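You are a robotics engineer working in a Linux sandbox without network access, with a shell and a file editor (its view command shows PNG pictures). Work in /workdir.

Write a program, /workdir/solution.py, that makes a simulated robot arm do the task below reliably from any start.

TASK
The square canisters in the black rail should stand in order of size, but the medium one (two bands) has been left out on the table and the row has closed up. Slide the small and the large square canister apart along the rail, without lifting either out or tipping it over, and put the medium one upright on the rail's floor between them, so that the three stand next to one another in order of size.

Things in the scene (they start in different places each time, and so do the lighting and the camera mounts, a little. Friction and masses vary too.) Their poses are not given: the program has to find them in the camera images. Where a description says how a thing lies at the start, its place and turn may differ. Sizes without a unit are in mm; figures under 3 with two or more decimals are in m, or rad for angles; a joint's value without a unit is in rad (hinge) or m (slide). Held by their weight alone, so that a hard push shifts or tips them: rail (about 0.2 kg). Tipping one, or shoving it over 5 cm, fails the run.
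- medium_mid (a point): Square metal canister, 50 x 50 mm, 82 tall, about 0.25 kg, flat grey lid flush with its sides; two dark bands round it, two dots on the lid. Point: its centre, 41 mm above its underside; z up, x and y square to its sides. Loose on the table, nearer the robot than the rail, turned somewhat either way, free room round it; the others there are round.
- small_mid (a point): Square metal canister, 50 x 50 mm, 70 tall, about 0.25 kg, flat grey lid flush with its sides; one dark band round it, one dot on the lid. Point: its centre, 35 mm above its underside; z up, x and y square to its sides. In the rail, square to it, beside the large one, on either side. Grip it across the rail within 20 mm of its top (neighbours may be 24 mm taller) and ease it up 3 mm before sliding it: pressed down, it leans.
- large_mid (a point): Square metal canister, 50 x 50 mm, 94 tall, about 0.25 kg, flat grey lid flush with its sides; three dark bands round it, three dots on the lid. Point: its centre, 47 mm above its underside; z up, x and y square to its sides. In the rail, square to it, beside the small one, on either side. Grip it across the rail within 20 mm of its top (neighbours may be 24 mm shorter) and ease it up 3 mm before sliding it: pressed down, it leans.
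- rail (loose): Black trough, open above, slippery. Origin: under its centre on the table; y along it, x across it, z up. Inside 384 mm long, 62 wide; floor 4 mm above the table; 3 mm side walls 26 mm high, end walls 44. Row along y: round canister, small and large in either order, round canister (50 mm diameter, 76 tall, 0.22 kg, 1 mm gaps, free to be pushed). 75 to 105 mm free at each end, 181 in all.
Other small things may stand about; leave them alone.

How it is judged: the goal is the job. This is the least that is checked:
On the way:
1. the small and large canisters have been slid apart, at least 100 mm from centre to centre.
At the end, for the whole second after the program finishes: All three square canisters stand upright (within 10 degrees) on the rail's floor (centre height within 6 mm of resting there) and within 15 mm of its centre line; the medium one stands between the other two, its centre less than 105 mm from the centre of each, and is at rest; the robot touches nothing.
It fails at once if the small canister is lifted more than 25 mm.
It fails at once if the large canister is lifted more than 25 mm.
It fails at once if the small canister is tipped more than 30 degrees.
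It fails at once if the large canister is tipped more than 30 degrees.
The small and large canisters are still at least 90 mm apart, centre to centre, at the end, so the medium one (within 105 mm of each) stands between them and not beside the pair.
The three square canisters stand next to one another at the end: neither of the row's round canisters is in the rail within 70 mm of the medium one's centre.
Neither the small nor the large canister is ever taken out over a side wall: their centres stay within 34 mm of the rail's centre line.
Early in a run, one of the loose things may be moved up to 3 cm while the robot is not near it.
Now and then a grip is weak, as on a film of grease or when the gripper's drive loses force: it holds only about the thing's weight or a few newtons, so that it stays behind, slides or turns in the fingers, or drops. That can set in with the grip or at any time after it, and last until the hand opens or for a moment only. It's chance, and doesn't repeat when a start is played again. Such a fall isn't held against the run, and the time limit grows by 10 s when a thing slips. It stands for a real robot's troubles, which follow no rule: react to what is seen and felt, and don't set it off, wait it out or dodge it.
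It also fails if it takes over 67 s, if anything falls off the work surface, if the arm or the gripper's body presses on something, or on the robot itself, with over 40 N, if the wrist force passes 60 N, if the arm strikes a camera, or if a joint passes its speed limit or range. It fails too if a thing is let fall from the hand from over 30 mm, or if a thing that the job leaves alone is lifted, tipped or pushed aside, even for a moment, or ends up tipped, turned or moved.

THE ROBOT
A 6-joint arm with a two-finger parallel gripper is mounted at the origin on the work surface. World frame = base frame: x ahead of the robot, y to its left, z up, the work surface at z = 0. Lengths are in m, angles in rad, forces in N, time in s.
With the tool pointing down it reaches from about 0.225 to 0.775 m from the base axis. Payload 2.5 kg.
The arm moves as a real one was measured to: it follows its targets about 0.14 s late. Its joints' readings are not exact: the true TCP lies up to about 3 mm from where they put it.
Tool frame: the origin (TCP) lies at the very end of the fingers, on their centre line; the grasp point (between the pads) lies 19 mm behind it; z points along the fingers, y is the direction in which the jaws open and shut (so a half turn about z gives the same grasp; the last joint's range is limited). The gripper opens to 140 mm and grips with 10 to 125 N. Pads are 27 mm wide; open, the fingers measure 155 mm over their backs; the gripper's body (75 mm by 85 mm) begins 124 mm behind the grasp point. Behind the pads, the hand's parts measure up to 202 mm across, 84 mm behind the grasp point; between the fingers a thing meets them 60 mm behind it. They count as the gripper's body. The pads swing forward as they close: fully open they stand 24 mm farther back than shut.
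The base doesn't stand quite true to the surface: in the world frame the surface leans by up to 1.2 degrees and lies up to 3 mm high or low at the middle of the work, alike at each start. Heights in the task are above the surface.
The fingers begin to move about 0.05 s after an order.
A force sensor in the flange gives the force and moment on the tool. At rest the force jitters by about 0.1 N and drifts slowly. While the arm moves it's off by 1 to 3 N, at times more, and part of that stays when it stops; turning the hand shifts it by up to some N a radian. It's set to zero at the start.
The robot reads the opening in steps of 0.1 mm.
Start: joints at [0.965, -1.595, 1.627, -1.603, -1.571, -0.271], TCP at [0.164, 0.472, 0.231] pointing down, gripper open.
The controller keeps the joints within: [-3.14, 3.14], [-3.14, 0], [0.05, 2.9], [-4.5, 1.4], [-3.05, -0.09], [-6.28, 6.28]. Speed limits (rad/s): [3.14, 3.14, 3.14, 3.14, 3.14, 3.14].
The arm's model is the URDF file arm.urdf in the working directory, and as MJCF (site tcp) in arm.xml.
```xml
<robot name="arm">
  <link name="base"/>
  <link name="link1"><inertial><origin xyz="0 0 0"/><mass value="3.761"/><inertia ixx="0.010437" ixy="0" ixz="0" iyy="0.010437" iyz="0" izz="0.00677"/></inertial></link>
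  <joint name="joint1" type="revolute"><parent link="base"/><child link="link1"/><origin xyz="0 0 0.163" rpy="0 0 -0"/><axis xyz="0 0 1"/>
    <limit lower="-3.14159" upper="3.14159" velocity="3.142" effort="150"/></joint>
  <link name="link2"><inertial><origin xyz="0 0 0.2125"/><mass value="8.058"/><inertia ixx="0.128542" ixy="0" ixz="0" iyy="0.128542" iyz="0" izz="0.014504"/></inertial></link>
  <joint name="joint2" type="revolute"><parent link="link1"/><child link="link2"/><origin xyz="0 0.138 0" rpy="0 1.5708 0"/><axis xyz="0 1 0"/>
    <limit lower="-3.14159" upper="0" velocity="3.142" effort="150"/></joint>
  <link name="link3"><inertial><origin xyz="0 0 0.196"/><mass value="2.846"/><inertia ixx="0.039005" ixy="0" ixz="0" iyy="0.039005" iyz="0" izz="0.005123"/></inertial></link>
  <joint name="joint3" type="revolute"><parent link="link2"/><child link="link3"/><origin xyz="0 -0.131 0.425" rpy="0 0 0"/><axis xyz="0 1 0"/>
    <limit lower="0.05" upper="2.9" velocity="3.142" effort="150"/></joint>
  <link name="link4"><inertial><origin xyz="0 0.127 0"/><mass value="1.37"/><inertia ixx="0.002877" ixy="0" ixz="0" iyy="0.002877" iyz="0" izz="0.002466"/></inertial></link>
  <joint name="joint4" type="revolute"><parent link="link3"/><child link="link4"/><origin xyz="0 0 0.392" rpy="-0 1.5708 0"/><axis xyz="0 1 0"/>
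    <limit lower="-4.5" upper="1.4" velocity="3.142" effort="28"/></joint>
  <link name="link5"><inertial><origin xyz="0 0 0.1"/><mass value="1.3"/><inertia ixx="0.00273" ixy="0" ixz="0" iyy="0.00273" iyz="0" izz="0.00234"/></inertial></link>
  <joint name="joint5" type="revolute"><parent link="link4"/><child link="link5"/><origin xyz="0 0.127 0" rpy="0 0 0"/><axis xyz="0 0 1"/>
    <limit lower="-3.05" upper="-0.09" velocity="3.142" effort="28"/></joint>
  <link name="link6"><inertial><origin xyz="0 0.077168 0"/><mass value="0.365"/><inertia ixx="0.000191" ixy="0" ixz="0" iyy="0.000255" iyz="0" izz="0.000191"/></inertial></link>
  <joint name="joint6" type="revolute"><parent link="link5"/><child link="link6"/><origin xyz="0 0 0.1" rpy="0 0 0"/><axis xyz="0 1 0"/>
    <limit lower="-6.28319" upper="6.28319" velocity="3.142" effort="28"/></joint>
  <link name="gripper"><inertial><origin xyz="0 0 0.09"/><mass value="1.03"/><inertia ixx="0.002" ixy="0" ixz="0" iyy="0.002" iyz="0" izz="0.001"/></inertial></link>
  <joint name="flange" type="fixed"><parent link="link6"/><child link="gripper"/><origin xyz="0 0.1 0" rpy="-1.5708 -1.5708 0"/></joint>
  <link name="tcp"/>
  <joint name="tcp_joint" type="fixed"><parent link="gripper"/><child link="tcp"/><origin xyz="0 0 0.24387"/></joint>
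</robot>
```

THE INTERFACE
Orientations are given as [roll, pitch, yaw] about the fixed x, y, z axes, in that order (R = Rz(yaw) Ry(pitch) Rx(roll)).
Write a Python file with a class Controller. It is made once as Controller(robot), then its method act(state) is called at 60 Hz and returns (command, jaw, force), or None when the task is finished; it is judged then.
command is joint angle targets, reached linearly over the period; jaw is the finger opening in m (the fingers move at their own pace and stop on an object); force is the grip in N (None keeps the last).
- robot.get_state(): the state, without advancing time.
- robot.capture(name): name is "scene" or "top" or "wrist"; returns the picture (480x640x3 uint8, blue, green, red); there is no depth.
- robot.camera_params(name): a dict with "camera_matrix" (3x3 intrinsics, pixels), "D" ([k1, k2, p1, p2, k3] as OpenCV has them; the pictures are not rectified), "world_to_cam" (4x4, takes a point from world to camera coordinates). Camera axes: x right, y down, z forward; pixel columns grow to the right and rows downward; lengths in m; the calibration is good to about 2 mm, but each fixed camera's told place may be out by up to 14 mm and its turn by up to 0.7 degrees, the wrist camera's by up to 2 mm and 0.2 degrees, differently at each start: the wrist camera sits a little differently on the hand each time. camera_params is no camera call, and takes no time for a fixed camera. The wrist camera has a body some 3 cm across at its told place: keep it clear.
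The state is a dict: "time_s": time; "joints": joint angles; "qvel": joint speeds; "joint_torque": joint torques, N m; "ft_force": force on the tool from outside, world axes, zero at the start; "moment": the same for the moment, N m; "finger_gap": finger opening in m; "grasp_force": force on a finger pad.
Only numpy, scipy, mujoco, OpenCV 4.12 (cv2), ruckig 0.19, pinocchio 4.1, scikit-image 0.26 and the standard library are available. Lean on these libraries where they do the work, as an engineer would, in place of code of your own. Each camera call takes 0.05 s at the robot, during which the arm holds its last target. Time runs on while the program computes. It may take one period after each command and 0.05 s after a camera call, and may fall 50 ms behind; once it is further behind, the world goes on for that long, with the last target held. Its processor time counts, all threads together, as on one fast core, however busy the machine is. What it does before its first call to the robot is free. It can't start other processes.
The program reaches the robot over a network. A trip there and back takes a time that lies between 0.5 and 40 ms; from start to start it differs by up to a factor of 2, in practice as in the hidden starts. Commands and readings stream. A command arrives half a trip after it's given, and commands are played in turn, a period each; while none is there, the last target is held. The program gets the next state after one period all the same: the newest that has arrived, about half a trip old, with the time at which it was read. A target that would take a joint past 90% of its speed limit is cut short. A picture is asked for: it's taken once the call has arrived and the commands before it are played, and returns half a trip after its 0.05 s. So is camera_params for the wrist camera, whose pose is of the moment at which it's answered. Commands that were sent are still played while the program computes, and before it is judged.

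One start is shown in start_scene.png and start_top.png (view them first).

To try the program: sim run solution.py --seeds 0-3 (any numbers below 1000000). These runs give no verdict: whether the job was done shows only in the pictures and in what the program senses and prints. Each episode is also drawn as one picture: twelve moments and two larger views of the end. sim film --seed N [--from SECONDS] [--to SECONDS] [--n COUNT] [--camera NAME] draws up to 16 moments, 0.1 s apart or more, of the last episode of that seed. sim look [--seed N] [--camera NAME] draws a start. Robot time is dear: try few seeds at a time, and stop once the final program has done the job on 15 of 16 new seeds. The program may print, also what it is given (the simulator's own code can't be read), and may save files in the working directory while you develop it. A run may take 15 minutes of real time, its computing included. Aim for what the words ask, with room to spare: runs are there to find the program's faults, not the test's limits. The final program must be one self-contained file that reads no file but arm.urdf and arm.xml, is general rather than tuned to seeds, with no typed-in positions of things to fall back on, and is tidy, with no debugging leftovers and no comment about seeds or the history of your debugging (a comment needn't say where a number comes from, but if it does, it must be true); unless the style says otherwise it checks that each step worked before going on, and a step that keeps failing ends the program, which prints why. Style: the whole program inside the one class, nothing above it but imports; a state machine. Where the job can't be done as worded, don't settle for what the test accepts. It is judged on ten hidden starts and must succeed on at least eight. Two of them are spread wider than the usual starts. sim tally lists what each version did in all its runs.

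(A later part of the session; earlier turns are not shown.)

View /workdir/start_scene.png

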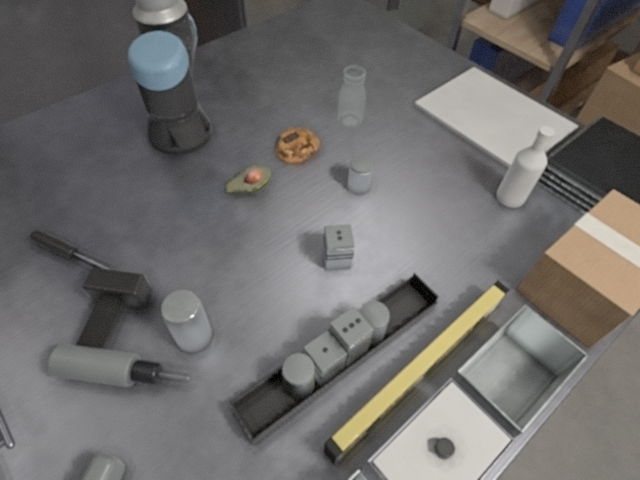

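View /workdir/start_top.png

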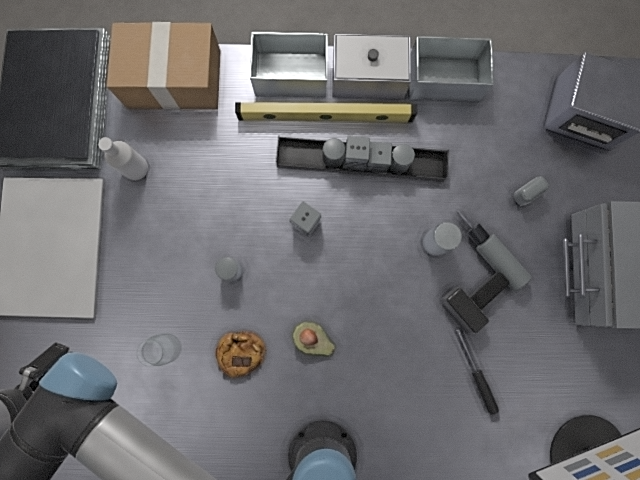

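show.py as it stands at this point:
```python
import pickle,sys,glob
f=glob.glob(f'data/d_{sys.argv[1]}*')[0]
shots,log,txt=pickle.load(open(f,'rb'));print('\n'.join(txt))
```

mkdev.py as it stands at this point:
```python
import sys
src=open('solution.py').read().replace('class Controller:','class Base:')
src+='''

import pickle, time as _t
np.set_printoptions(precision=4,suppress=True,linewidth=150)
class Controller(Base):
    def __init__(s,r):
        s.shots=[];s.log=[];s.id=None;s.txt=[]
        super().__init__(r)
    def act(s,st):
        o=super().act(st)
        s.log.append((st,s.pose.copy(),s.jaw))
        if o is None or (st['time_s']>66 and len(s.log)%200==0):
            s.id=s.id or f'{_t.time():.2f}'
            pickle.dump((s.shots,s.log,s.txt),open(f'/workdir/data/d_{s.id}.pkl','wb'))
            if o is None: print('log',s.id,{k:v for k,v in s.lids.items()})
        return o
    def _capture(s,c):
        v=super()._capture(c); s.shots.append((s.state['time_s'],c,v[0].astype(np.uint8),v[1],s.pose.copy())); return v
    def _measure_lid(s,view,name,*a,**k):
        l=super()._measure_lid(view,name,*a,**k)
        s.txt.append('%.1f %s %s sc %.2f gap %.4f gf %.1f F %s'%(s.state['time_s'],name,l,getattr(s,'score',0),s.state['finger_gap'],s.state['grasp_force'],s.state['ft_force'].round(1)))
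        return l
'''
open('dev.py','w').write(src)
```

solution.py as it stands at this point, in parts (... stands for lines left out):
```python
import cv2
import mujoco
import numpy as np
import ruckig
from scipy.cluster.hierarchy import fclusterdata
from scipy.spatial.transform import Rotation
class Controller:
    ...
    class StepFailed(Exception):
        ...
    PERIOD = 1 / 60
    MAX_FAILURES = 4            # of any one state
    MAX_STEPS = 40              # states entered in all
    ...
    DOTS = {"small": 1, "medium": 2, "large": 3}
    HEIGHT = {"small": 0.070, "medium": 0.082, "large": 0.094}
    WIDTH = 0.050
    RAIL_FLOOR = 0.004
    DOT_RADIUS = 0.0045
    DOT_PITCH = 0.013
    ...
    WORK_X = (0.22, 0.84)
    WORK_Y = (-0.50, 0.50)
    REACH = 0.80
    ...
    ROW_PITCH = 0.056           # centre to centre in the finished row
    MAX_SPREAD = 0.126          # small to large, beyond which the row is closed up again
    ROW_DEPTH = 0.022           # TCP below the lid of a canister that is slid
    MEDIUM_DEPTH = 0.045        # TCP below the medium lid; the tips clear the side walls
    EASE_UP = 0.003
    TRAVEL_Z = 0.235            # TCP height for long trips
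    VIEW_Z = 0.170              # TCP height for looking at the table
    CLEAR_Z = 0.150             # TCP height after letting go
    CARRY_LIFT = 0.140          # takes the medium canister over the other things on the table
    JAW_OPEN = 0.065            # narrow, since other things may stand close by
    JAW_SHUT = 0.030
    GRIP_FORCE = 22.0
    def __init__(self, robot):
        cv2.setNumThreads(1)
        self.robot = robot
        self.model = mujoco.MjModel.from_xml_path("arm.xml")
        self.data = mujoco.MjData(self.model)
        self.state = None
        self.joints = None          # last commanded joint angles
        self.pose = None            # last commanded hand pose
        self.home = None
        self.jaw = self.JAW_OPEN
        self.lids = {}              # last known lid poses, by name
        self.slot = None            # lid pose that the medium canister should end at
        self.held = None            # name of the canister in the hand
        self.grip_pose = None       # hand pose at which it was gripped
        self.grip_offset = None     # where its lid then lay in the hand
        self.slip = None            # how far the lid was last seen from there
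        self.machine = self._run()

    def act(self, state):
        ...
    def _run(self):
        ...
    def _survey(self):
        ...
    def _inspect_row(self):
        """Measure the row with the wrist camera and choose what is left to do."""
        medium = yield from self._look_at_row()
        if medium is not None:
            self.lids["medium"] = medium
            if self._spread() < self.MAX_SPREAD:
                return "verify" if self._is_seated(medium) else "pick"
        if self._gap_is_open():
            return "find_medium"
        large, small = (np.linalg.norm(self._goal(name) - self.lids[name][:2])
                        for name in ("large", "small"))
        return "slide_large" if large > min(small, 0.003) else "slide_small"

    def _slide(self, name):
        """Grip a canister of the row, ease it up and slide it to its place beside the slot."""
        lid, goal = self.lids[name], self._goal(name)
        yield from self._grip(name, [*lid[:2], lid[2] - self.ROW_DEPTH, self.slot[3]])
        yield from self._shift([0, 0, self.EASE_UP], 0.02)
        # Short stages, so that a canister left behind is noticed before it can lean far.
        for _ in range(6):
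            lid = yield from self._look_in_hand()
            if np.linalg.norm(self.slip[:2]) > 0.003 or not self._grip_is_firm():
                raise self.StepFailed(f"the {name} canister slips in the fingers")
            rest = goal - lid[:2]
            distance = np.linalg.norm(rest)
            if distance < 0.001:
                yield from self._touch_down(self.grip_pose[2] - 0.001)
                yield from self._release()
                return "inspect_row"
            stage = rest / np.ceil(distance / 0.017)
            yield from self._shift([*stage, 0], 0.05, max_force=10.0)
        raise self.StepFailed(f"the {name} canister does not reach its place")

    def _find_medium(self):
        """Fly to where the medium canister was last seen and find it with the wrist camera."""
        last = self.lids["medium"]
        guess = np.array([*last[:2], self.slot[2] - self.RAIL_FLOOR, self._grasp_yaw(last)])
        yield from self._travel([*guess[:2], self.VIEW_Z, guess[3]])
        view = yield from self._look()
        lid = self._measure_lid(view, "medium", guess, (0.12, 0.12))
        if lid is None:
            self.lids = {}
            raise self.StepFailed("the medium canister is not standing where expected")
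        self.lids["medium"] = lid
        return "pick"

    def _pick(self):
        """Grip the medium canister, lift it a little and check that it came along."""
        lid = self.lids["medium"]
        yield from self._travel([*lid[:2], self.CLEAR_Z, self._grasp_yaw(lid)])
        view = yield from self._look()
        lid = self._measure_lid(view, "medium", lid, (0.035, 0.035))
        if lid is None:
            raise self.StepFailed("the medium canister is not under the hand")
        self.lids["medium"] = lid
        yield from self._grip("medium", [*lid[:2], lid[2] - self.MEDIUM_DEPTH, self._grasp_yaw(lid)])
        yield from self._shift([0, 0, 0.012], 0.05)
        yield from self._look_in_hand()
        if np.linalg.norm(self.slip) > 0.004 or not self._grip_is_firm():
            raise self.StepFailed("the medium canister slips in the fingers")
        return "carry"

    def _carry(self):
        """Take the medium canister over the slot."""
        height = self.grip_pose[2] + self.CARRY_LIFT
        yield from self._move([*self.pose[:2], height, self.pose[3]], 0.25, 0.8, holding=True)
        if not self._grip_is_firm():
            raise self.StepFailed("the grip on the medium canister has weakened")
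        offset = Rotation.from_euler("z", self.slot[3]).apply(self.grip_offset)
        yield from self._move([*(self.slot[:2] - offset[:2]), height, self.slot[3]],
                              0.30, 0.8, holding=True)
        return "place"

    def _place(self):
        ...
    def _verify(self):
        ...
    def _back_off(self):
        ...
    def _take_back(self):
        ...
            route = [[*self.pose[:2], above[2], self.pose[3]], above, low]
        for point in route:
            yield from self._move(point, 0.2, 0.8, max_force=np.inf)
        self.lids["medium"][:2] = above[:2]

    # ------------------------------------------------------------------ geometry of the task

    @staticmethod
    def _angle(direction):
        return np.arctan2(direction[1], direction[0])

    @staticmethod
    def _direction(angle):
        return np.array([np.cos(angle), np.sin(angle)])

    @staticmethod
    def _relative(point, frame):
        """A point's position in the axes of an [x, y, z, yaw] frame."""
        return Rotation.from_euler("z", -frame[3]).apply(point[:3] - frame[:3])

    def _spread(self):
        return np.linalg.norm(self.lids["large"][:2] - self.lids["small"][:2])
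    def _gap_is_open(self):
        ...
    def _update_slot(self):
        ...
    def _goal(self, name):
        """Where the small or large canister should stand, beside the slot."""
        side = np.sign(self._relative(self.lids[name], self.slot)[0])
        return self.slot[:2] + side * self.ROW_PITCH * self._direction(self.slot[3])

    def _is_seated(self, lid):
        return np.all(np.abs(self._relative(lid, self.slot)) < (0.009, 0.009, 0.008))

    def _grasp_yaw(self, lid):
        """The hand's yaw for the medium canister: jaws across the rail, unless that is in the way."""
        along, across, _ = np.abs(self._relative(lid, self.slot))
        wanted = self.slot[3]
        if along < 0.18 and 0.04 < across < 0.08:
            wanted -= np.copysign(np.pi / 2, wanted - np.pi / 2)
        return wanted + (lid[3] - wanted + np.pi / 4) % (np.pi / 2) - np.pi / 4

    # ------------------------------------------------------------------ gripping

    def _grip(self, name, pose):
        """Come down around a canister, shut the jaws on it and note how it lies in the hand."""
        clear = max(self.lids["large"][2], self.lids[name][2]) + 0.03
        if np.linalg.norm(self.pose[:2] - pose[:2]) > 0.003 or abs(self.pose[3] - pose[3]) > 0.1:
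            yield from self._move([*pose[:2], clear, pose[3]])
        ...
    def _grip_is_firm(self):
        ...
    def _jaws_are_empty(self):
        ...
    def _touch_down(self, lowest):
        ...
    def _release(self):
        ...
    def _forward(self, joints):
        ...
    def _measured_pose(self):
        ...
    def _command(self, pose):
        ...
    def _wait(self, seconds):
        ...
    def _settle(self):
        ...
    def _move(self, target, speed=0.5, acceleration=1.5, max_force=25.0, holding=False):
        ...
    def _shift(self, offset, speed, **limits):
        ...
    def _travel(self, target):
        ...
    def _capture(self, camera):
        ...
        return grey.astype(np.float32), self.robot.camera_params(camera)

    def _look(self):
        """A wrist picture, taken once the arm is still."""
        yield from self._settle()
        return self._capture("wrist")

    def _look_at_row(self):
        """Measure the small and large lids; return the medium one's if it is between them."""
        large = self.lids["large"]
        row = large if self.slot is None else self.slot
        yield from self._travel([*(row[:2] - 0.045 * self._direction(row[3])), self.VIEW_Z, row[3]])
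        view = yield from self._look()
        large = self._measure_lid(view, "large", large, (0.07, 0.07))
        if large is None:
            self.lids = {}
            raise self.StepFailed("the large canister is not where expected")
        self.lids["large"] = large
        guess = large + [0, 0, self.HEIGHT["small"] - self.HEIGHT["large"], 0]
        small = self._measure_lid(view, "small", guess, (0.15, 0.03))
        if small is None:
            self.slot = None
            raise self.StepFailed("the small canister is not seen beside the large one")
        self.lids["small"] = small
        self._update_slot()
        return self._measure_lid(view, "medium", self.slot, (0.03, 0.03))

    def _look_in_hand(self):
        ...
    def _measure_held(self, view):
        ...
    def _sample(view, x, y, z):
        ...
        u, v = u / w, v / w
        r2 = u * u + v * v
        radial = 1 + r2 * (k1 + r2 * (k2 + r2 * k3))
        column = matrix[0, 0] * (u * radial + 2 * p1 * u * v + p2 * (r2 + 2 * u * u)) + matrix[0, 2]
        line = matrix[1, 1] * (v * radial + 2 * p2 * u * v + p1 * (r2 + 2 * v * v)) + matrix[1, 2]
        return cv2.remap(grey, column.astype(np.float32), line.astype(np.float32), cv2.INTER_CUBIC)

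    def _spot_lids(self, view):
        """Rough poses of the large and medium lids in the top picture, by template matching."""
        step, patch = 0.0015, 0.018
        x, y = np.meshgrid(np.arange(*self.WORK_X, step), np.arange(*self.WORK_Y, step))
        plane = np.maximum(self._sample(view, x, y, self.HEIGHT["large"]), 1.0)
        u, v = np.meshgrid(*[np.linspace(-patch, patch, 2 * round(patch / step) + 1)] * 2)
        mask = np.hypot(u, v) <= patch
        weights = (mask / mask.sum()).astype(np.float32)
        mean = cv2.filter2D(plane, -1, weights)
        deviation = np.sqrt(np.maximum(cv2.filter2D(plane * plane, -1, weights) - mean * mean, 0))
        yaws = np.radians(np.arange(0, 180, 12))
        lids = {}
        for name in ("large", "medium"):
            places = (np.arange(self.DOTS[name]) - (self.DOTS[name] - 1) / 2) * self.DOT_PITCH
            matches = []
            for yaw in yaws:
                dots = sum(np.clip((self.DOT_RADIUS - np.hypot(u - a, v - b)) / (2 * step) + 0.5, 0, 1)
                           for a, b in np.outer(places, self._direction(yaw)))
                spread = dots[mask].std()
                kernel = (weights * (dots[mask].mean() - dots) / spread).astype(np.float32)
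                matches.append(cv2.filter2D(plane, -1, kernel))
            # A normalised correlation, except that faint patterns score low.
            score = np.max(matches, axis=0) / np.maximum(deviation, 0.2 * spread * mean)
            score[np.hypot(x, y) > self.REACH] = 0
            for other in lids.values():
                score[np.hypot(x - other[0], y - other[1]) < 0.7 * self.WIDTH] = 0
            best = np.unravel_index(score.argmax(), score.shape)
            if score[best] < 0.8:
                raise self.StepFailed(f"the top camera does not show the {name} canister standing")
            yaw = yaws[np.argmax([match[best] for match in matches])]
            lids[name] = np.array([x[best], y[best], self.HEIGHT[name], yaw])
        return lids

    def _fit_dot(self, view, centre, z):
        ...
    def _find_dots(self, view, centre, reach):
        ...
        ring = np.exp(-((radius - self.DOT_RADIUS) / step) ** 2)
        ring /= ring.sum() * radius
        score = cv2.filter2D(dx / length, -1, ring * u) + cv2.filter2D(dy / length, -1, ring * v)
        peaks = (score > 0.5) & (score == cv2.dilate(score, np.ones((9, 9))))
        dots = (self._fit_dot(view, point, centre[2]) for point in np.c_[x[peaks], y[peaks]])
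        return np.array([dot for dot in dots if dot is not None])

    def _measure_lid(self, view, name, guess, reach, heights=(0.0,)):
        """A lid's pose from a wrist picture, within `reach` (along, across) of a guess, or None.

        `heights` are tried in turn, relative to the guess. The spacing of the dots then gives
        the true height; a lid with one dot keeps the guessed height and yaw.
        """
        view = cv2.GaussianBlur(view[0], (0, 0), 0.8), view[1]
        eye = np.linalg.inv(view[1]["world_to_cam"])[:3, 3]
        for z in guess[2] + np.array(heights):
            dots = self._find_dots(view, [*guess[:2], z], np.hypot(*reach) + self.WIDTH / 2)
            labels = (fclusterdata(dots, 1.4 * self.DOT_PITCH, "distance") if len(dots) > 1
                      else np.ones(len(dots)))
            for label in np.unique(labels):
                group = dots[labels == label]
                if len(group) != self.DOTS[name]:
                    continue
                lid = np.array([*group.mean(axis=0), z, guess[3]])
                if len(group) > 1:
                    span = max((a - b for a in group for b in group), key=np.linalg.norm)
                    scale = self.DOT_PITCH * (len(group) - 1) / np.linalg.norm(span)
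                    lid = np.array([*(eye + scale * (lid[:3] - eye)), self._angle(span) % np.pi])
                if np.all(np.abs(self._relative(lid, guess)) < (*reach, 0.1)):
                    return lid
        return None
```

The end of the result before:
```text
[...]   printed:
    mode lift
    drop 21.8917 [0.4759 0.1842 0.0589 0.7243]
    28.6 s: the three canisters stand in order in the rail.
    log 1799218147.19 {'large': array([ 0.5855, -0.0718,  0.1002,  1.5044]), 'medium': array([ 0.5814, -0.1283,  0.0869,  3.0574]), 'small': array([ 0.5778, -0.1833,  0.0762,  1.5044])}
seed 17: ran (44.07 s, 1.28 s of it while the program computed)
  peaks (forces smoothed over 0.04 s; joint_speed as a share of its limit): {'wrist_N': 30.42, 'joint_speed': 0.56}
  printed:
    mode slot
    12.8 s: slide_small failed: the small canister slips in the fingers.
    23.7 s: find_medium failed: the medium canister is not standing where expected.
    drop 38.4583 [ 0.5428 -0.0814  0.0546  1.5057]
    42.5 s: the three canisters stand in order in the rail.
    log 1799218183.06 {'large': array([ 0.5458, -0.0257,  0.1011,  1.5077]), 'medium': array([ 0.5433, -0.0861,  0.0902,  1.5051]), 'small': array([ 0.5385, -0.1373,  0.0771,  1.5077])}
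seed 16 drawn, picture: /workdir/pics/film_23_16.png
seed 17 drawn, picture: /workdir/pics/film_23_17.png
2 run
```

```bash
cd /workdir; python show.py 1799218183.06; python show.py 1799218147.19 | tail -12; python - <<'E'
import pickle,glob,numpy as np,cv2
sh,log,_=pickle.load(open(glob.glob(f'data/d_1799218183.06*')[0],'rb'))
g=lambda t:min(sh,key=lambda s:abs(s[0]-t))[2]
cv2.imwrite('m.png',np.vstack([np.hstack([g(.2),g(12.8),g(23.7)]),np.hstack([[s for s in sh if s[1]=='top'][1][2],g(37),g(42.5)])]))
for st,p,j in log[::2]:
    if 38.3<st['time_s']<39.6: print('%.2f z%.4f gap %.4f gf %.1f'%(st['time_s'],p[2],st['finger_gap'],st['grasp_force']),st['ft_force'].round(1))
E
```

View /workdir/m.png

```text
3.2 large [ 0.5433 -0.0551  0.1012  1.5146] sc 0.00 gap 0.0649 gf 0.0 F [-0.8  0.3  0.6]
3.2 small [ 0.5401 -0.1061  0.0772  1.5146] sc 0.00 gap 0.0649 gf 0.0 F [-0.8  0.3  0.6]
3.2 medium None sc 0.00 gap 0.0649 gf 0.0 F [-0.8  0.3  0.6]
5.2 large [ 0.543  -0.0545  0.102   1.508 ] sc 0.00 gap 0.0490 gf 23.6 F [-1.  -0.2  2.4]
5.8 large [ 0.5428 -0.0544  0.1046  1.5082] sc 0.00 gap 0.0490 gf 23.2 F [-0.9  0.  -2.4]
6.5 large [ 0.544  -0.0396  0.1049  1.5088] sc 0.00 gap 0.0490 gf 23.2 F [-0.8 -1.2 -2.6]
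7.3 large [ 0.5451 -0.0248  0.1047  1.5085] sc 0.00 gap 0.0490 gf 23.2 F [-1.  -0.7 -2.8]
10.2 large [ 0.5458 -0.0257  0.1012  1.5088] sc 0.00 gap 0.0649 gf 0.0 F [-0.8  0.5  0.3]
10.2 small [ 0.54   -0.1063  0.0772  1.5088] sc 0.00 gap 0.0649 gf 0.0 F [-0.8  0.5  0.3]
10.2 medium None sc 0.00 gap 0.0649 gf 0.0 F [-0.8  0.5  0.3]
12.3 small [ 0.5396 -0.106   0.0772  1.5088] sc 0.00 gap 0.0490 gf 23.5 F [-0.6 -0.3  3. ]
12.8 small [ 0.5397 -0.1052  0.0796  1.5085] sc 0.00 gap 0.0495 gf 11.7 F [-0.8 -0.1 -0.7]
15.5 large [ 0.5458 -0.0258  0.1024  1.5089] sc 0.00 gap 0.0649 gf 0.0 F [-0.8  0.1 -0.3]
15.5 small [ 0.5403 -0.1061  0.0784  1.5089] sc 0.00 gap 0.0649 gf 0.0 F [-0.8  0.1 -0.3]
15.5 medium None sc 0.00 gap 0.0649 gf 0.0 F [-0.8  0.1 -0.3]
17.6 small [ 0.5401 -0.1056  0.0784  1.5089] sc 0.00 gap 0.0488 gf 24.0 F [-1.2  0.2  2.7]
18.2 small [ 0.5398 -0.1056  0.0806  1.5085] sc 0.00 gap 0.0488 gf 23.6 F [-0.6 -0.1 -2.7]
18.9 small [ 0.539  -0.1208  0.0809  1.5085] sc 0.00 gap 0.0488 gf 23.6 F [-0.8  0.8 -2.4]
19.7 small [ 0.5382 -0.1365  0.0809  1.5085] sc 0.00 gap 0.0488 gf 23.6 F [-0.6  0.7 -2.5]
22.3 large [ 0.5459 -0.0256  0.1025  1.5098] sc 0.00 gap 0.0649 gf 0.0 F [-0.8  0.2  0.1]
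22.3 small [ 0.5387 -0.1366  0.0785  1.5098] sc 0.00 gap 0.0649 gf 0.0 F [-0.8  0.2  0.1]
22.3 medium None sc 0.00 gap 0.0649 gf 0.0 F [-0.8  0.2  0.1]
23.7 medium None sc 0.00 gap 0.0649 gf 0.0 F [2.  0.  0.4]
29.9 large [ 0.5459 -0.0257  0.1013  1.5065] sc 0.00 gap 0.0649 gf 0.0 F [-0.8 -0.6  1. ]
29.9 small [ 0.5386 -0.1371  0.0773  1.5065] sc 0.00 gap 0.0649 gf 0.0 F [-0.8 -0.6  1. ]
29.9 medium None sc 0.00 gap 0.0649 gf 0.0 F [-0.8 -0.6  1. ]
31.2 medium [ 0.4519 -0.3181  0.0894  0.7519] sc 0.00 gap 0.0649 gf 0.0 F [1.4 0.3 0.6]
32.1 medium [ 0.4524 -0.318   0.0893  0.7527] sc 0.00 gap 0.0649 gf 0.0 F [1.3 0.1 0.5]
33.9 medium [ 0.4518 -0.3179  0.0878  0.7443] sc 0.00 gap 0.0495 gf 23.5 F [ 1.5 -0.2  2. ]
34.6 medium [ 0.4517 -0.3177  0.0995  0.7455] sc 0.00 gap 0.0495 gf 23.1 F [ 1.9  0.4 -2.7]
37.1 medium [ 0.5423 -0.081   0.2286  1.4995] sc 0.00 gap 0.0495 gf 23.1 F [-0.9 -0.5 -2.1]
37.1 large [ 0.5459 -0.0253  0.1021  1.5117] sc 0.00 gap 0.0495 gf 23.1 F [-0.9 -0.5 -2.1]
42.5 large [ 0.5458 -0.0257  0.1011  1.5077] sc 0.00 gap 0.0649 gf 0.0 F [-0.5  0.3  0.5]
42.5 small [ 0.5385 -0.1373  0.0771  1.5077] sc 0.00 gap 0.0649 gf 0.0 F [-0.5  0.3  0.5]
42.5 medium [ 0.5433 -0.0861  0.0902  1.5051] sc 0.00 gap 0.0649 gf 0.0 F [-0.5  0.3  0.5]
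16.7 large [ 0.5856 -0.0715  0.1003  1.5055] sc 0.00 gap 0.0649 gf 0.0 F [ 1.4 -0.3 -0.3]
16.7 small [ 0.5779 -0.1831  0.0763  1.5055] sc 0.00 gap 0.0649 gf 0.0 F [ 1.4 -0.3 -0.3]
16.7 medium None sc 0.00 gap 0.0649 gf 0.0 F [ 1.4 -0.3 -0.3]
18.4 medium [0.4761 0.1844 0.0855 2.2939] sc 0.00 gap 0.0649 gf 0.0 F [-2.6 -0.2 -0.1]
19.2 medium [0.4759 0.1842 0.0845 2.2951] sc 0.00 gap 0.0649 gf 0.0 F [-2.9  0.4  0.3]
20.9 medium [0.4754 0.1845 0.0851 2.295 ] sc 0.00 gap 0.0495 gf 23.3 F [-2.1  0.1  2.1]
21.6 medium [0.475  0.1845 0.0964 2.2945] sc 0.00 gap 0.0495 gf 22.9 F [-2.6  0.6 -3.1]
24.5 medium [ 0.5818 -0.1277  0.1943  3.07  ] sc 0.00 gap 0.0486 gf 25.6 F [ 0.9  0.5 -2.9]
24.5 large [ 0.5855 -0.0718  0.0996  1.5054] sc 0.00 gap 0.0486 gf 25.6 F [ 0.9  0.5 -2.9]
28.6 large [ 0.5855 -0.0718  0.1002  1.5044] sc 0.00 gap 0.0649 gf 0.0 F [ 1.3  0.4 -0.4]
28.6 small [ 0.5778 -0.1833  0.0762  1.5044] sc 0.00 gap 0.0649 gf 0.0 F [ 1.3  0.4 -0.4]
28.6 medium [ 0.5814 -0.1283  0.0869  3.0574] sc 0.00 gap 0.0649 gf 0.0 F [ 1.3  0.4 -0.4]
38.31 z0.0714 gap 0.0495 gf 23.1 [-0.1 -0.7 -0.1]
38.34 z0.0674 gap 0.0495 gf 23.1 [-0.4  0.2 -1.3]
38.38 z0.0634 gap 0.0495 gf 23.1 [-0.8  0.5 -1.5]
38.41 z0.0595 gap 0.0495 gf 23.1 [-1.1  0.5 -1.7]
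38.44 z0.0561 gap 0.0495 gf 23.1 [-0.4  1.  -2.7]
38.48 z0.0533 gap 0.0495 gf 23.1 [-0.7  0.5 -2.6]
38.51 z0.0515 gap 0.0495 gf 23.1 [-1.1  0.6 -1.9]
38.54 z0.0505 gap 0.0503 gf 0.5 [-2.4  0.6 -0.1]
38.58 z0.0501 gap 0.0536 gf 0.0 [-1.4  0.7  0.3]
38.61 z0.0501 gap 0.0540 gf 0.0 [-8.2 -3.1 -1.8]
38.64 z0.0501 gap 0.0540 gf 0.0 [-0.1 -0.3 -0.5]
38.67 z0.0501 gap 0.0540 gf 0.0 [-1.3  0.7 -0.7]
38.71 z0.0501 gap 0.0500 gf 2.4 [1.8 1.2 4.3]
38.74 z0.0501 gap 0.0494 gf 22.1 [-6.4  3.  27.8]
38.77 z0.0501 gap 0.0494 gf 22.0 [-4.8  2.1 26.8]
38.81 z0.0501 gap 0.0494 gf 22.4 [-6.4  2.7 30.6]
38.84 z0.0501 gap 0.0494 gf 22.5 [-6.6  2.6 31.5]
38.88 z0.0501 gap 0.0494 gf 22.5 [-6.8  2.7 31.6]
38.91 z0.0501 gap 0.0494 gf 24.5 [-1.4  0.3  3.5]
38.94 z0.0501 gap 0.0494 gf 22.3 [-0.2 -0.1  3.1]
38.98 z0.0501 gap 0.0498 gf 8.3 [-0.4 -0.   1. ]
39.01 z0.0499 gap 0.0499 gf 6.1 [-0.   0.2  0.8]
39.04 z0.0497 gap 0.0499 gf 5.5 [-0.   0.   1.5]
39.08 z0.0495 gap 0.0499 gf 5.4 [-0.2  0.1  1.5]
39.11 z0.0493 gap 0.0499 gf 5.3 [0.1 0.1 1.6]
39.14 z0.0491 gap 0.0499 gf 5.3 [-0.1  0.3  1.5]
39.17 z0.0489 gap 0.0499 gf 5.3 [0.2 0.1 1.4]
39.21 z0.0487 gap 0.0499 gf 5.3 [0.  0.2 1.6]
39.24 z0.0485 gap 0.0499 gf 5.3 [0.5 0.3 1.5]
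39.27 z0.0483 gap 0.0499 gf 5.3 [0.5 0.1 1.6]
39.31 z0.0481 gap 0.0499 gf 5.3 [0.3 0.  1.4]
39.34 z0.0479 gap 0.0499 gf 5.3 [0.4 0.2 1.6]
39.38 z0.0477 gap 0.0499 gf 5.3 [0.6 0.3 1.5]
39.41 z0.0475 gap 0.0499 gf 5.3 [0.5 0.3 1.3]
39.44 z0.0473 gap 0.0499 gf 5.3 [0.3 0.2 1.3]
39.48 z0.0471 gap 0.0499 gf 5.3 [0.5 0.2 1.5]
39.51 z0.0469 gap 0.0499 gf 5.3 [0.4 0.5 1.3]
39.54 z0.0467 gap 0.0499 gf 5.3 [0.6 0.1 1.1]
39.58 z0.0465 gap 0.0499 gf 5.3 [0.1 0.  0.9]
```

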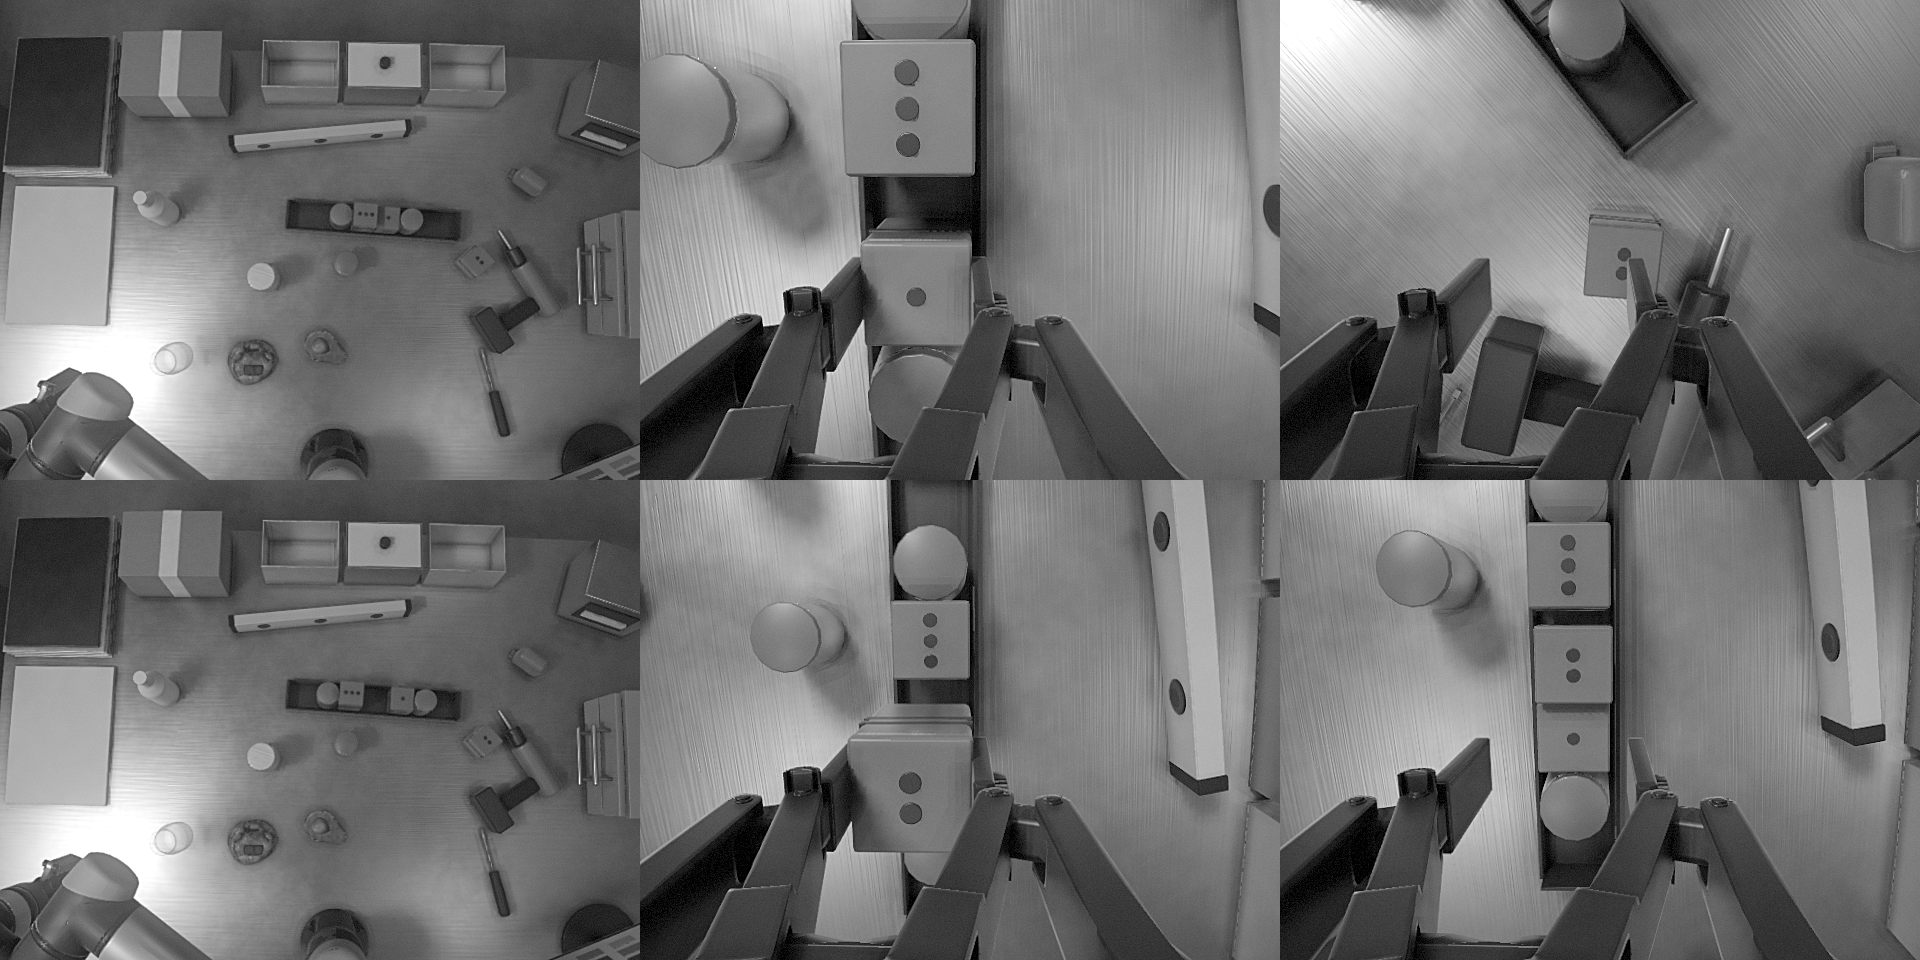

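```bash
cd /workdir; python - <<'E'
s=open('solution.py').read()
def rep(a,b):
    global s
    assert s.count(a)==1,a
    s=s.replace(a,b)
def between(a,b,new):
    global s
    i=s.index(a); j=s.index(b,i) if b else len(s)
    s=s[:i]+new+s[j:]
rep('''        if medium is not None:
            self.lids["medium"] = medium
            if self._spread() < self.MAX_SPREAD:
                return "verify" if self._is_seated(medium) else "pick"
''','''        if medium is not None and self._spread() < self.MAX_SPREAD:
            self.lids["medium"] = medium
            self.pick_yaw = self._square_to(medium, self.slot[3])
            return "verify" if self._is_seated(medium) else "pick"
''')
between('    def _find_medium','        yield from self._shift([0, 0, 0.012]','''    def _find_medium(self):
        """Find the medium canister with the wrist camera and choose which sides to grip."""
        last = self.lids["medium"]
        yaw = self._square_to(last, self.slot[3])
        guess = np.array([*last[:2], self.slot[2] - self.RAIL_FLOOR, yaw])
        view = yield from self._look_down_on(guess)
        lid = self._measure_lid(view, "medium", guess, (0.12, 0.12))
        if lid is None:
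            self.lids = {}
            raise self.StepFailed("the medium canister is not standing where expected")
        self.lids["medium"] = lid
        usual = self._square_to(lid, self.slot[3])
        turned = usual - np.copysign(np.pi / 2, usual - np.pi / 2)
        crowded = self._clutter(view, lid, usual) > self._clutter(view, lid, turned) + 0.05
        self.pick_yaw = turned if crowded else usual
        return "pick"

    def _pick(self):
        """Grip the medium canister, lift it a little and check that it came along."""
        yield from self._travel([*self.lids["medium"][:2], self.CLEAR_Z, self.pick_yaw])
        view = yield from self._look()
        lid = self._measure_lid(view, "medium", self.lids["medium"], (0.035, 0.035))
        if lid is None:
            raise self.StepFailed("the medium canister is not under the hand")
        self.lids["medium"] = lid
        yaw = self._square_to(lid, self.pick_yaw)
        yield from self._grip("medium", [*lid[:2], lid[2] - self.MEDIUM_DEPTH, yaw])
''')
rep('''        if not self._grip_is_firm():
            raise self.StepFailed("the grip on the medium canister has weakened")''','''        yield from self._look_in_hand()
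        if abs(self.slip[0]) > 0.005 or self.slip[2] < -0.010 or not self._grip_is_firm():
            raise self.StepFailed("the medium canister slipped while it was lifted")''')
between('    def _grasp_yaw','    # ------------------------------------------------------------------ gripping','''    @staticmethod
    def _square_to(lid, wanted):
        """The yaw nearest `wanted` that is square to a canister's sides."""
        return wanted + (lid[3] - wanted + np.pi / 4) % (np.pi / 2) - np.pi / 4

''')
rep('''        row = large if self.slot is None else self.slot
        yield from self._travel([*(row[:2] - 0.045 * self._direction(row[3])), self.VIEW_Z, row[3]])
        view = yield from self._look()
''','''        view = yield from self._look_down_on(large if self.slot is None else self.slot)
''')
rep('''    def _look_at_row''','''    def _look_down_on(self, place):
        """A wrist picture of a place, from where the fingers do not hide it."""
        behind = place[:2] - 0.05 * self._direction(place[3])
        yield from self._travel([*behind, self.VIEW_Z, place[3]])
        return (yield from self._look())

    def _look_at_row''')
rep('''    def _spot_lids''','''    def _clutter(self, view, lid, yaw):
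        """The strongest edge where the fingers would come down; near edges count the most."""
        view = cv2.GaussianBlur(view[0], (0, 0), 2.0), view[1]
        along, across = np.meshgrid(np.linspace(-0.02, 0.02, 21), np.linspace(0.036, 0.066, 16))
        nearness = 1 - (across - across.min()) / np.ptp(across)
        cos, sin = self._direction(yaw)
        edges = []
        for side in (-across, across):
            patch = self._sample(view, lid[0] + cos * along - sin * side,
                                 lid[1] + sin * along + cos * side, lid[2] - self.MEDIUM_DEPTH)
            edges.append(nearness * np.hypot(*np.gradient(np.log(np.maximum(patch, 1.0)))))
        return np.max(edges)

    def _spot_lids''')
rep('''        self.held = None            # name''','''        self.pick_yaw = None        # hand yaw chosen for gripping the medium canister
        self.held = None            # name''')
open('solution.py','w').write(s)
s=open('mkdev.py').read()
s=s.replace("    def _measure_lid(s","""    def _clutter(s,v,l,y):
        c=super()._clutter(v,l,y); print('clutter %.2f %.3f'%(y,c)); return c
    def _measure_lid(s""")
open('mkdev.py','w').write(s)
E
python mkdev.py; sim run dev.py --seeds 17; sim run dev.py --seeds 27-28
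```

```text
seed 17: ran (30.96 s, 0.74 s of it while the program computed)
  peaks (forces smoothed over 0.04 s; joint_speed as a share of its limit): {'wrist_N': 4.81, 'joint_speed': 0.55}
  printed:
    clutter 0.75 0.081
    clutter 2.33 0.116
    29.4 s: the three canisters stand in order in the rail.
    log 1799218291.61 {'large': array([ 0.5458, -0.0258,  0.1008,  1.5075]), 'medium': array([ 0.5436, -0.0824,  0.0916,  1.4887]), 'small': array([ 0.5386, -0.1373,  0.0768,  1.5075])}
seed 17 drawn, picture: /workdir/pics/film_24_17.png
1 run
seed 27: ran (30.64 s, 0.8 s of it while the program computed)
  peaks (forces smoothed over 0.04 s; joint_speed as a share of its limit): {'wrist_N': 7.83, 'joint_speed': 0.54}
  printed:
    clutter 1.68 0.101
    clutter 0.11 0.283
    29.1 s: the three canisters stand in order in the rail.
    log 1799218335.91 {'large': array([ 0.6515, -0.0374,  0.0988,  1.4951]), 'medium': array([ 0.648 , -0.0918,  0.0863,  1.4899]), 'small': array([ 0.6428, -0.1466,  0.0748,  1.4951])}
seed 28: ran (32.07 s, 0.8 s of it while the program computed)
  peaks (forces smoothed over 0.04 s; joint_speed as a share of its limit): {'wrist_N': 6.63, 'joint_speed': 0.56}
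  printed:
    clutter 1.16 0.116
    clutter 2.74 0.054
    30.5 s: the three canisters stand in order in the rail.
    log 1799218332.58 {'large': array([ 0.7225, -0.02  ,  0.0971,  1.3771]), 'medium': array([ 0.7125, -0.0741,  0.0864,  2.9411]), 'small': array([ 0.7004, -0.1298,  0.0731,  1.3771])}
seed 27 drawn, picture: /workdir/pics/film_26_27.png
seed 28 drawn, picture: /workdir/pics/film_26_28.png
2 run
```

View /workdir/pics/film_26_28.png

```bash
cd /workdir; python - <<'E'
import pickle,glob,numpy as np,cv2
rows=[]
for k in('1799218291.61','1799218335.91','1799218332.58'):
    sh=pickle.load(open(glob.glob(f'data/d_{k}*')[0],'rb'))[0]
    rows.append(np.hstack([sh[-7][2],sh[-5][2],sh[-1][2]]))
cv2.imwrite('m.png',np.vstack(rows))
E
```

View /workdir/m.png

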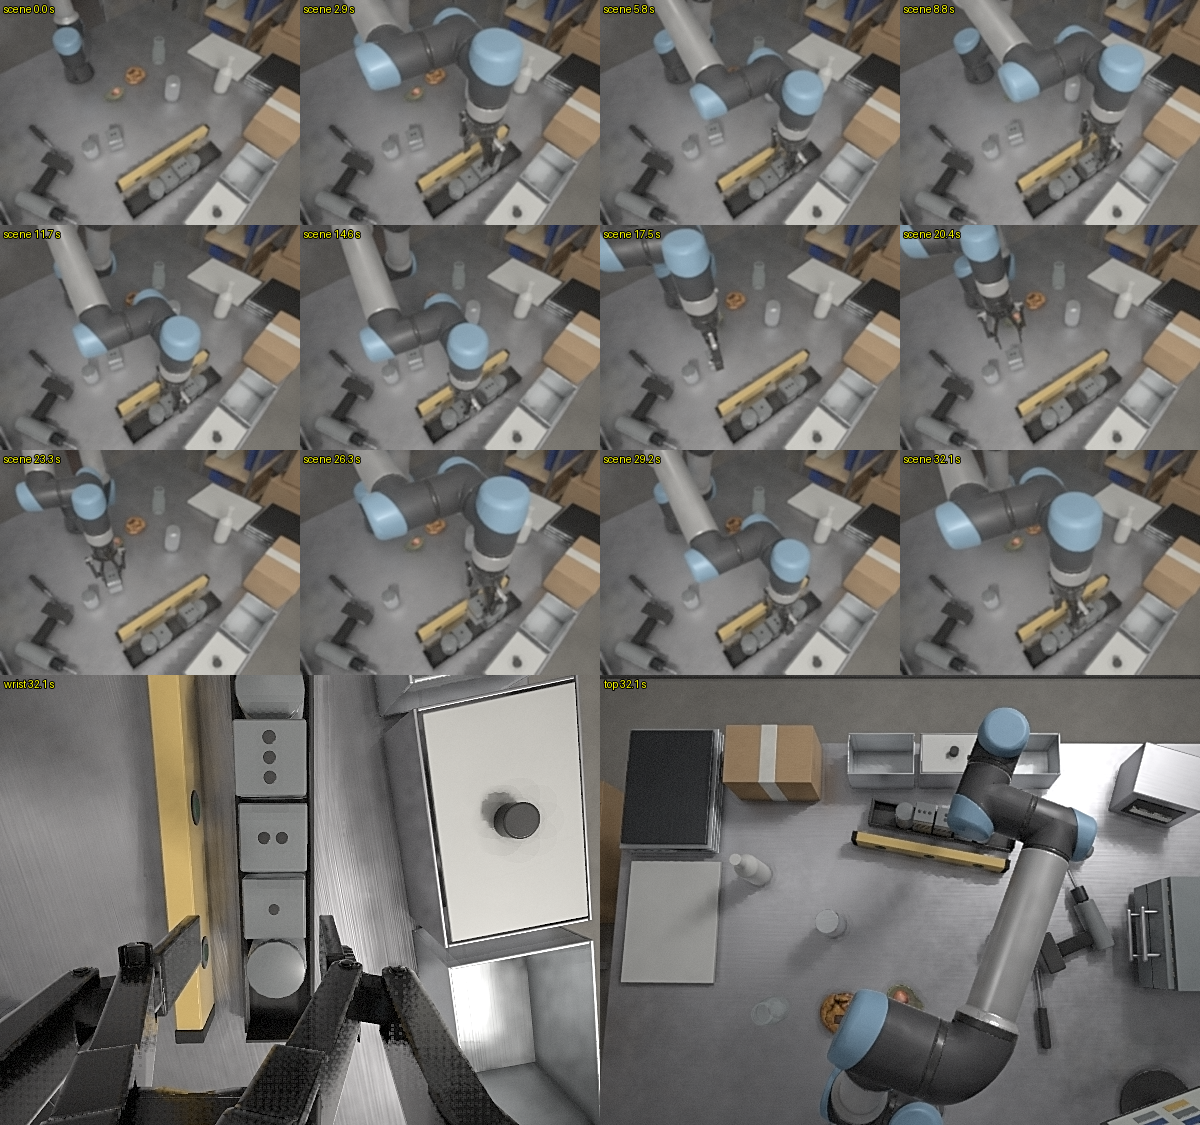

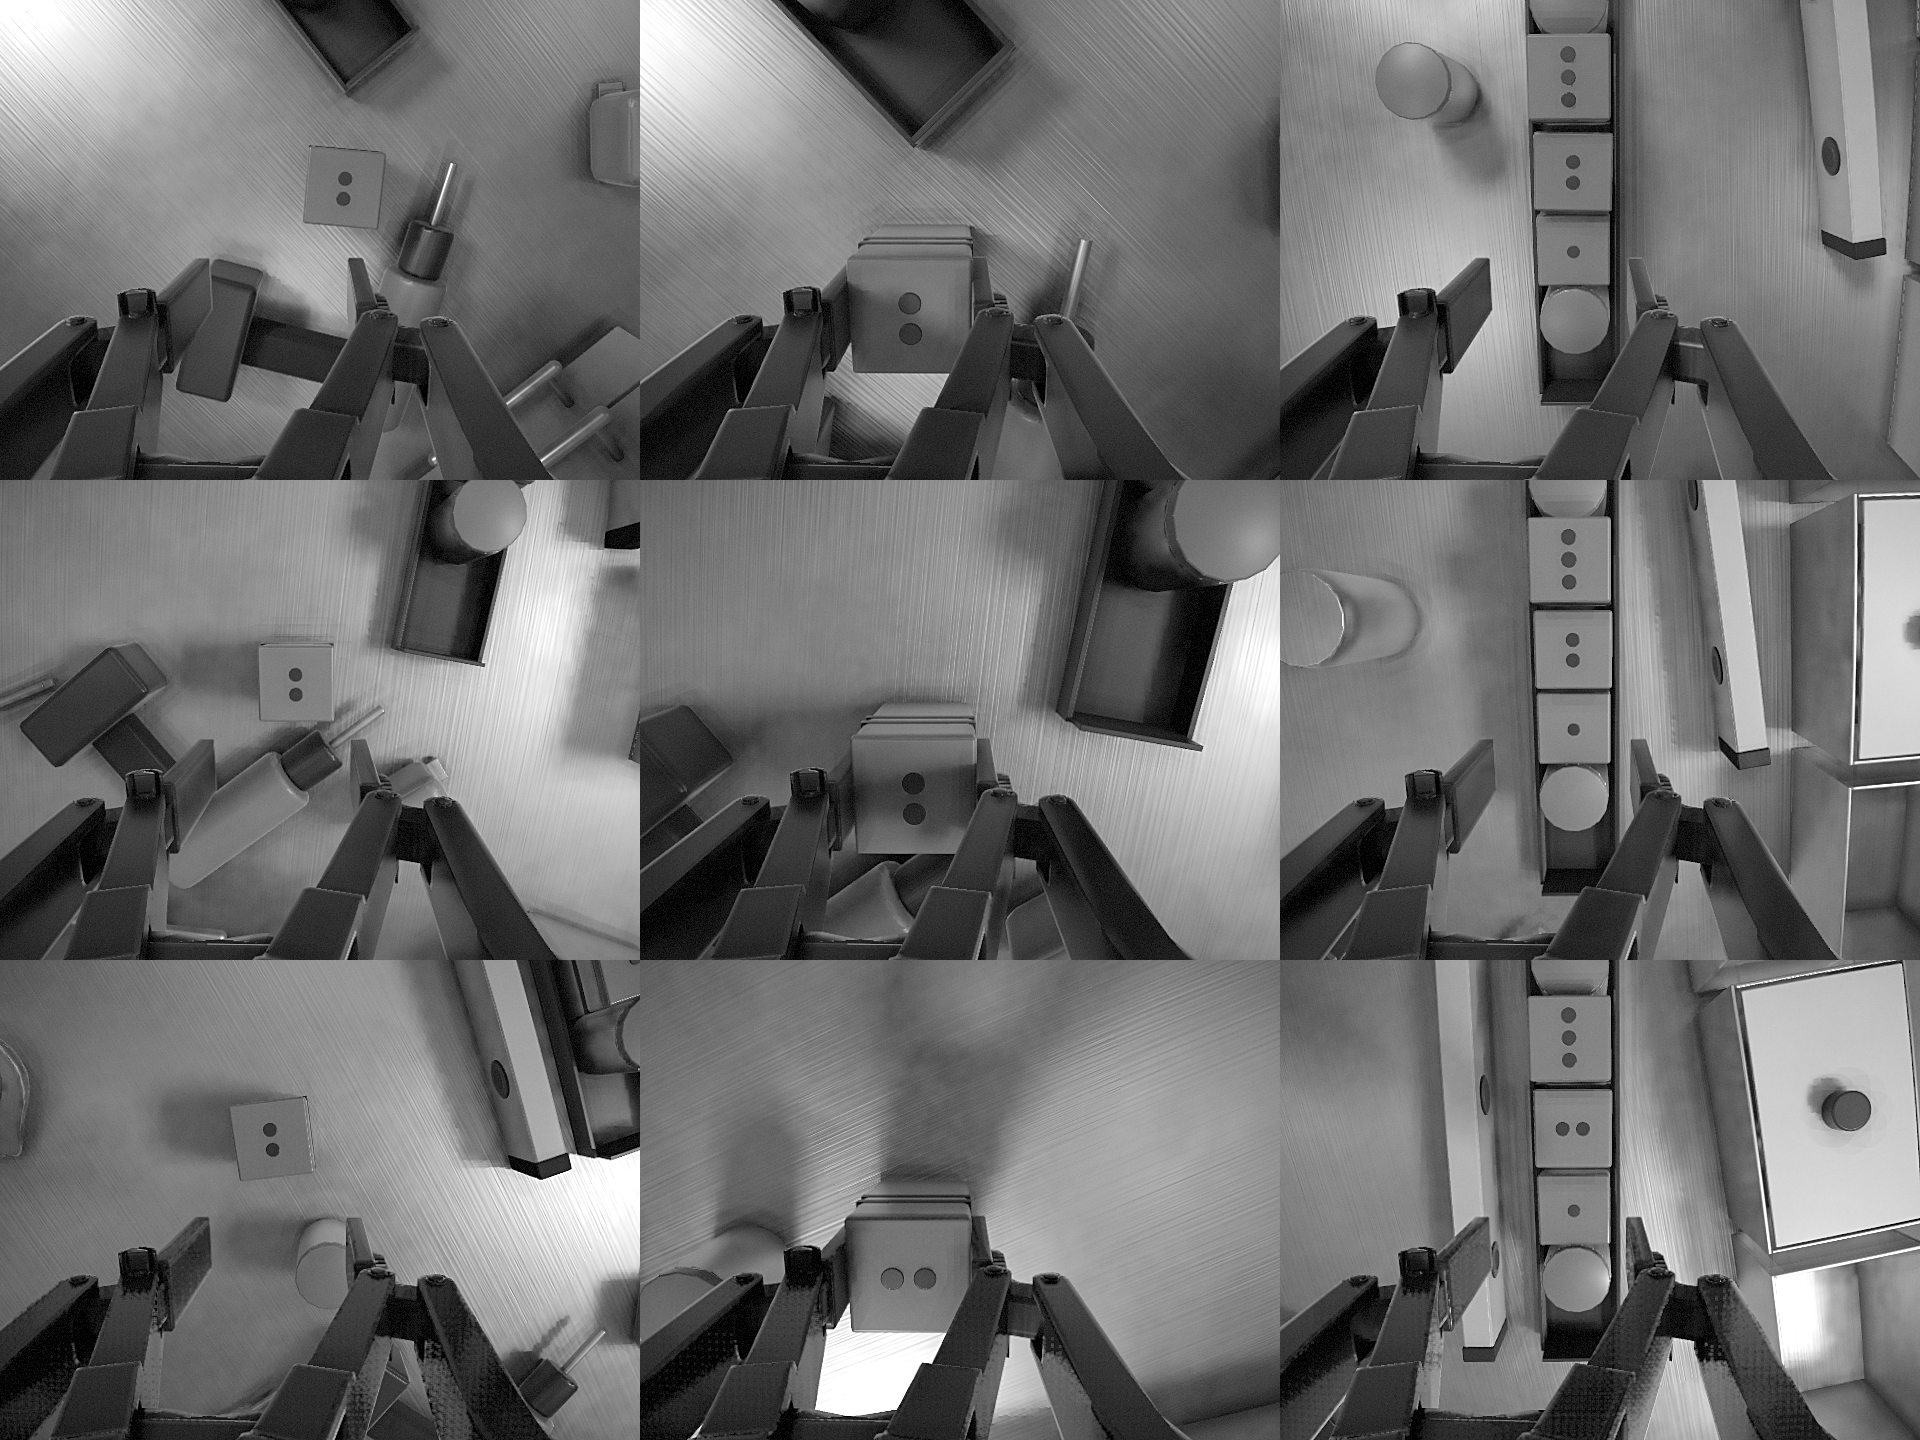

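```bash
cd /workdir; cat > t7.py <<'E'
import pickle,glob,cv2,numpy as np
from solution import Controller
c=Controller(None);R=[]
for f in sorted(glob.glob('data/d_*'))[2:]:
    shots,log,txt=pickle.load(open(f,'rb'))
    for l in txt:
        if 'None' in l: continue
        t=float(l.split()[0]);name=l.split()[1];lid=np.array(l[l.index('[')+1:l.index(']')].split(),float)
        s=min(shots,key=lambda s:abs(s[0]-t));view=(cv2.GaussianBlur(s[2].astype(np.float32),(0,0),.8),s[3])
        n=c.DOTS[name]
        for k in np.arange(n)-(n-1)/2:
            p=lid[:2]+k*.013*c._direction(lid[3]);step=.0008
            g=np.arange(-14,15)*step;x,y=np.meshgrid(p[0]+g,p[1]+g);pl=c._sample(view,x,y,lid[2])
            dx,dy=cv2.Sobel(pl,-1,1,0),cv2.Sobel(pl,-1,0,1);L=np.hypot(dx,dy)+6
            u,v=np.meshgrid(*[np.arange(-8,9)*step]*2);r=np.hypot(u,v)+1e-9;ring=np.exp(-((r-.0045)/step)**2);ring/=ring.sum()*r
            sc=(cv2.filter2D(dx/L,-1,ring*u)+cv2.filter2D(dy/L,-1,ring*v))[12:17,12:17].max()
            q=np.hypot(x-p[0],y-p[1]);con=np.median(pl[q<.003])/np.median(pl[(q>.006)&(q<.0075)])
            g=np.arange(-60,60)*.00015;x,y=np.meshgrid(p[0]+g,p[1]+g)
            R.append((sc,con,f[7:20],t,name,c._sample((s[2].astype(np.float32),s[3]),x,y,lid[2])))
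R.sort(key=lambda r:r[0]);print(len(R),np.percentile([r[0] for r in R],[0,1,5,50]),np.percentile([r[1] for r in R],[50,95,99,100]))
for r in R[:24]:print('%.2f %.2f'%r[:2],*r[2:5])
cv2.imwrite('m.png',np.vstack([np.hstack([r[5] for r in R[i*8:i*8+8]]) for i in range(3)]).clip(0,255).astype(np.uint8))
E
python t7.py
```

View /workdir/m.png

```text
1014 [0.63089794 0.74977804 0.83190319 0.91816324] [0.60966423 0.71549769 0.82654123 0.89695871]
0.63 0.90 1799218147.19 5.3 large
0.64 0.89 1799218147.19 5.8 large
0.65 0.89 1799218147.19 7.3 large
0.65 0.89 1799218147.19 6.6 large
0.69 0.67 1799217739.77 5.7 large
0.71 0.68 1799217739.77 6.4 large
0.72 0.67 1799217739.77 5.2 large
0.73 0.66 1799217739.77 7.2 large
0.75 0.78 1799218332.58 22.2 medium
0.75 0.76 1799217730.54 25.4 medium
0.75 0.75 1799217730.54 24.5 medium
0.75 0.73 1799217728.32 20.8 medium
0.75 0.83 1799218147.19 24.5 medium
0.76 0.77 1799218332.58 22.9 medium
0.76 0.74 1799217728.32 20.0 medium
0.78 0.73 1799218332.58 24.2 medium
0.80 0.85 1799218147.19 5.3 large
0.80 0.74 1799217728.32 22.9 medium
0.80 0.83 1799218147.19 24.5 medium
0.80 0.72 1799217728.32 23.8 medium
0.81 0.67 1799217739.77 13.4 small
0.81 0.85 1799218147.19 5.8 large
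0.81 0.65 1799217739.77 12.7 small
0.81 0.66 1799217739.77 25.5 medium
```

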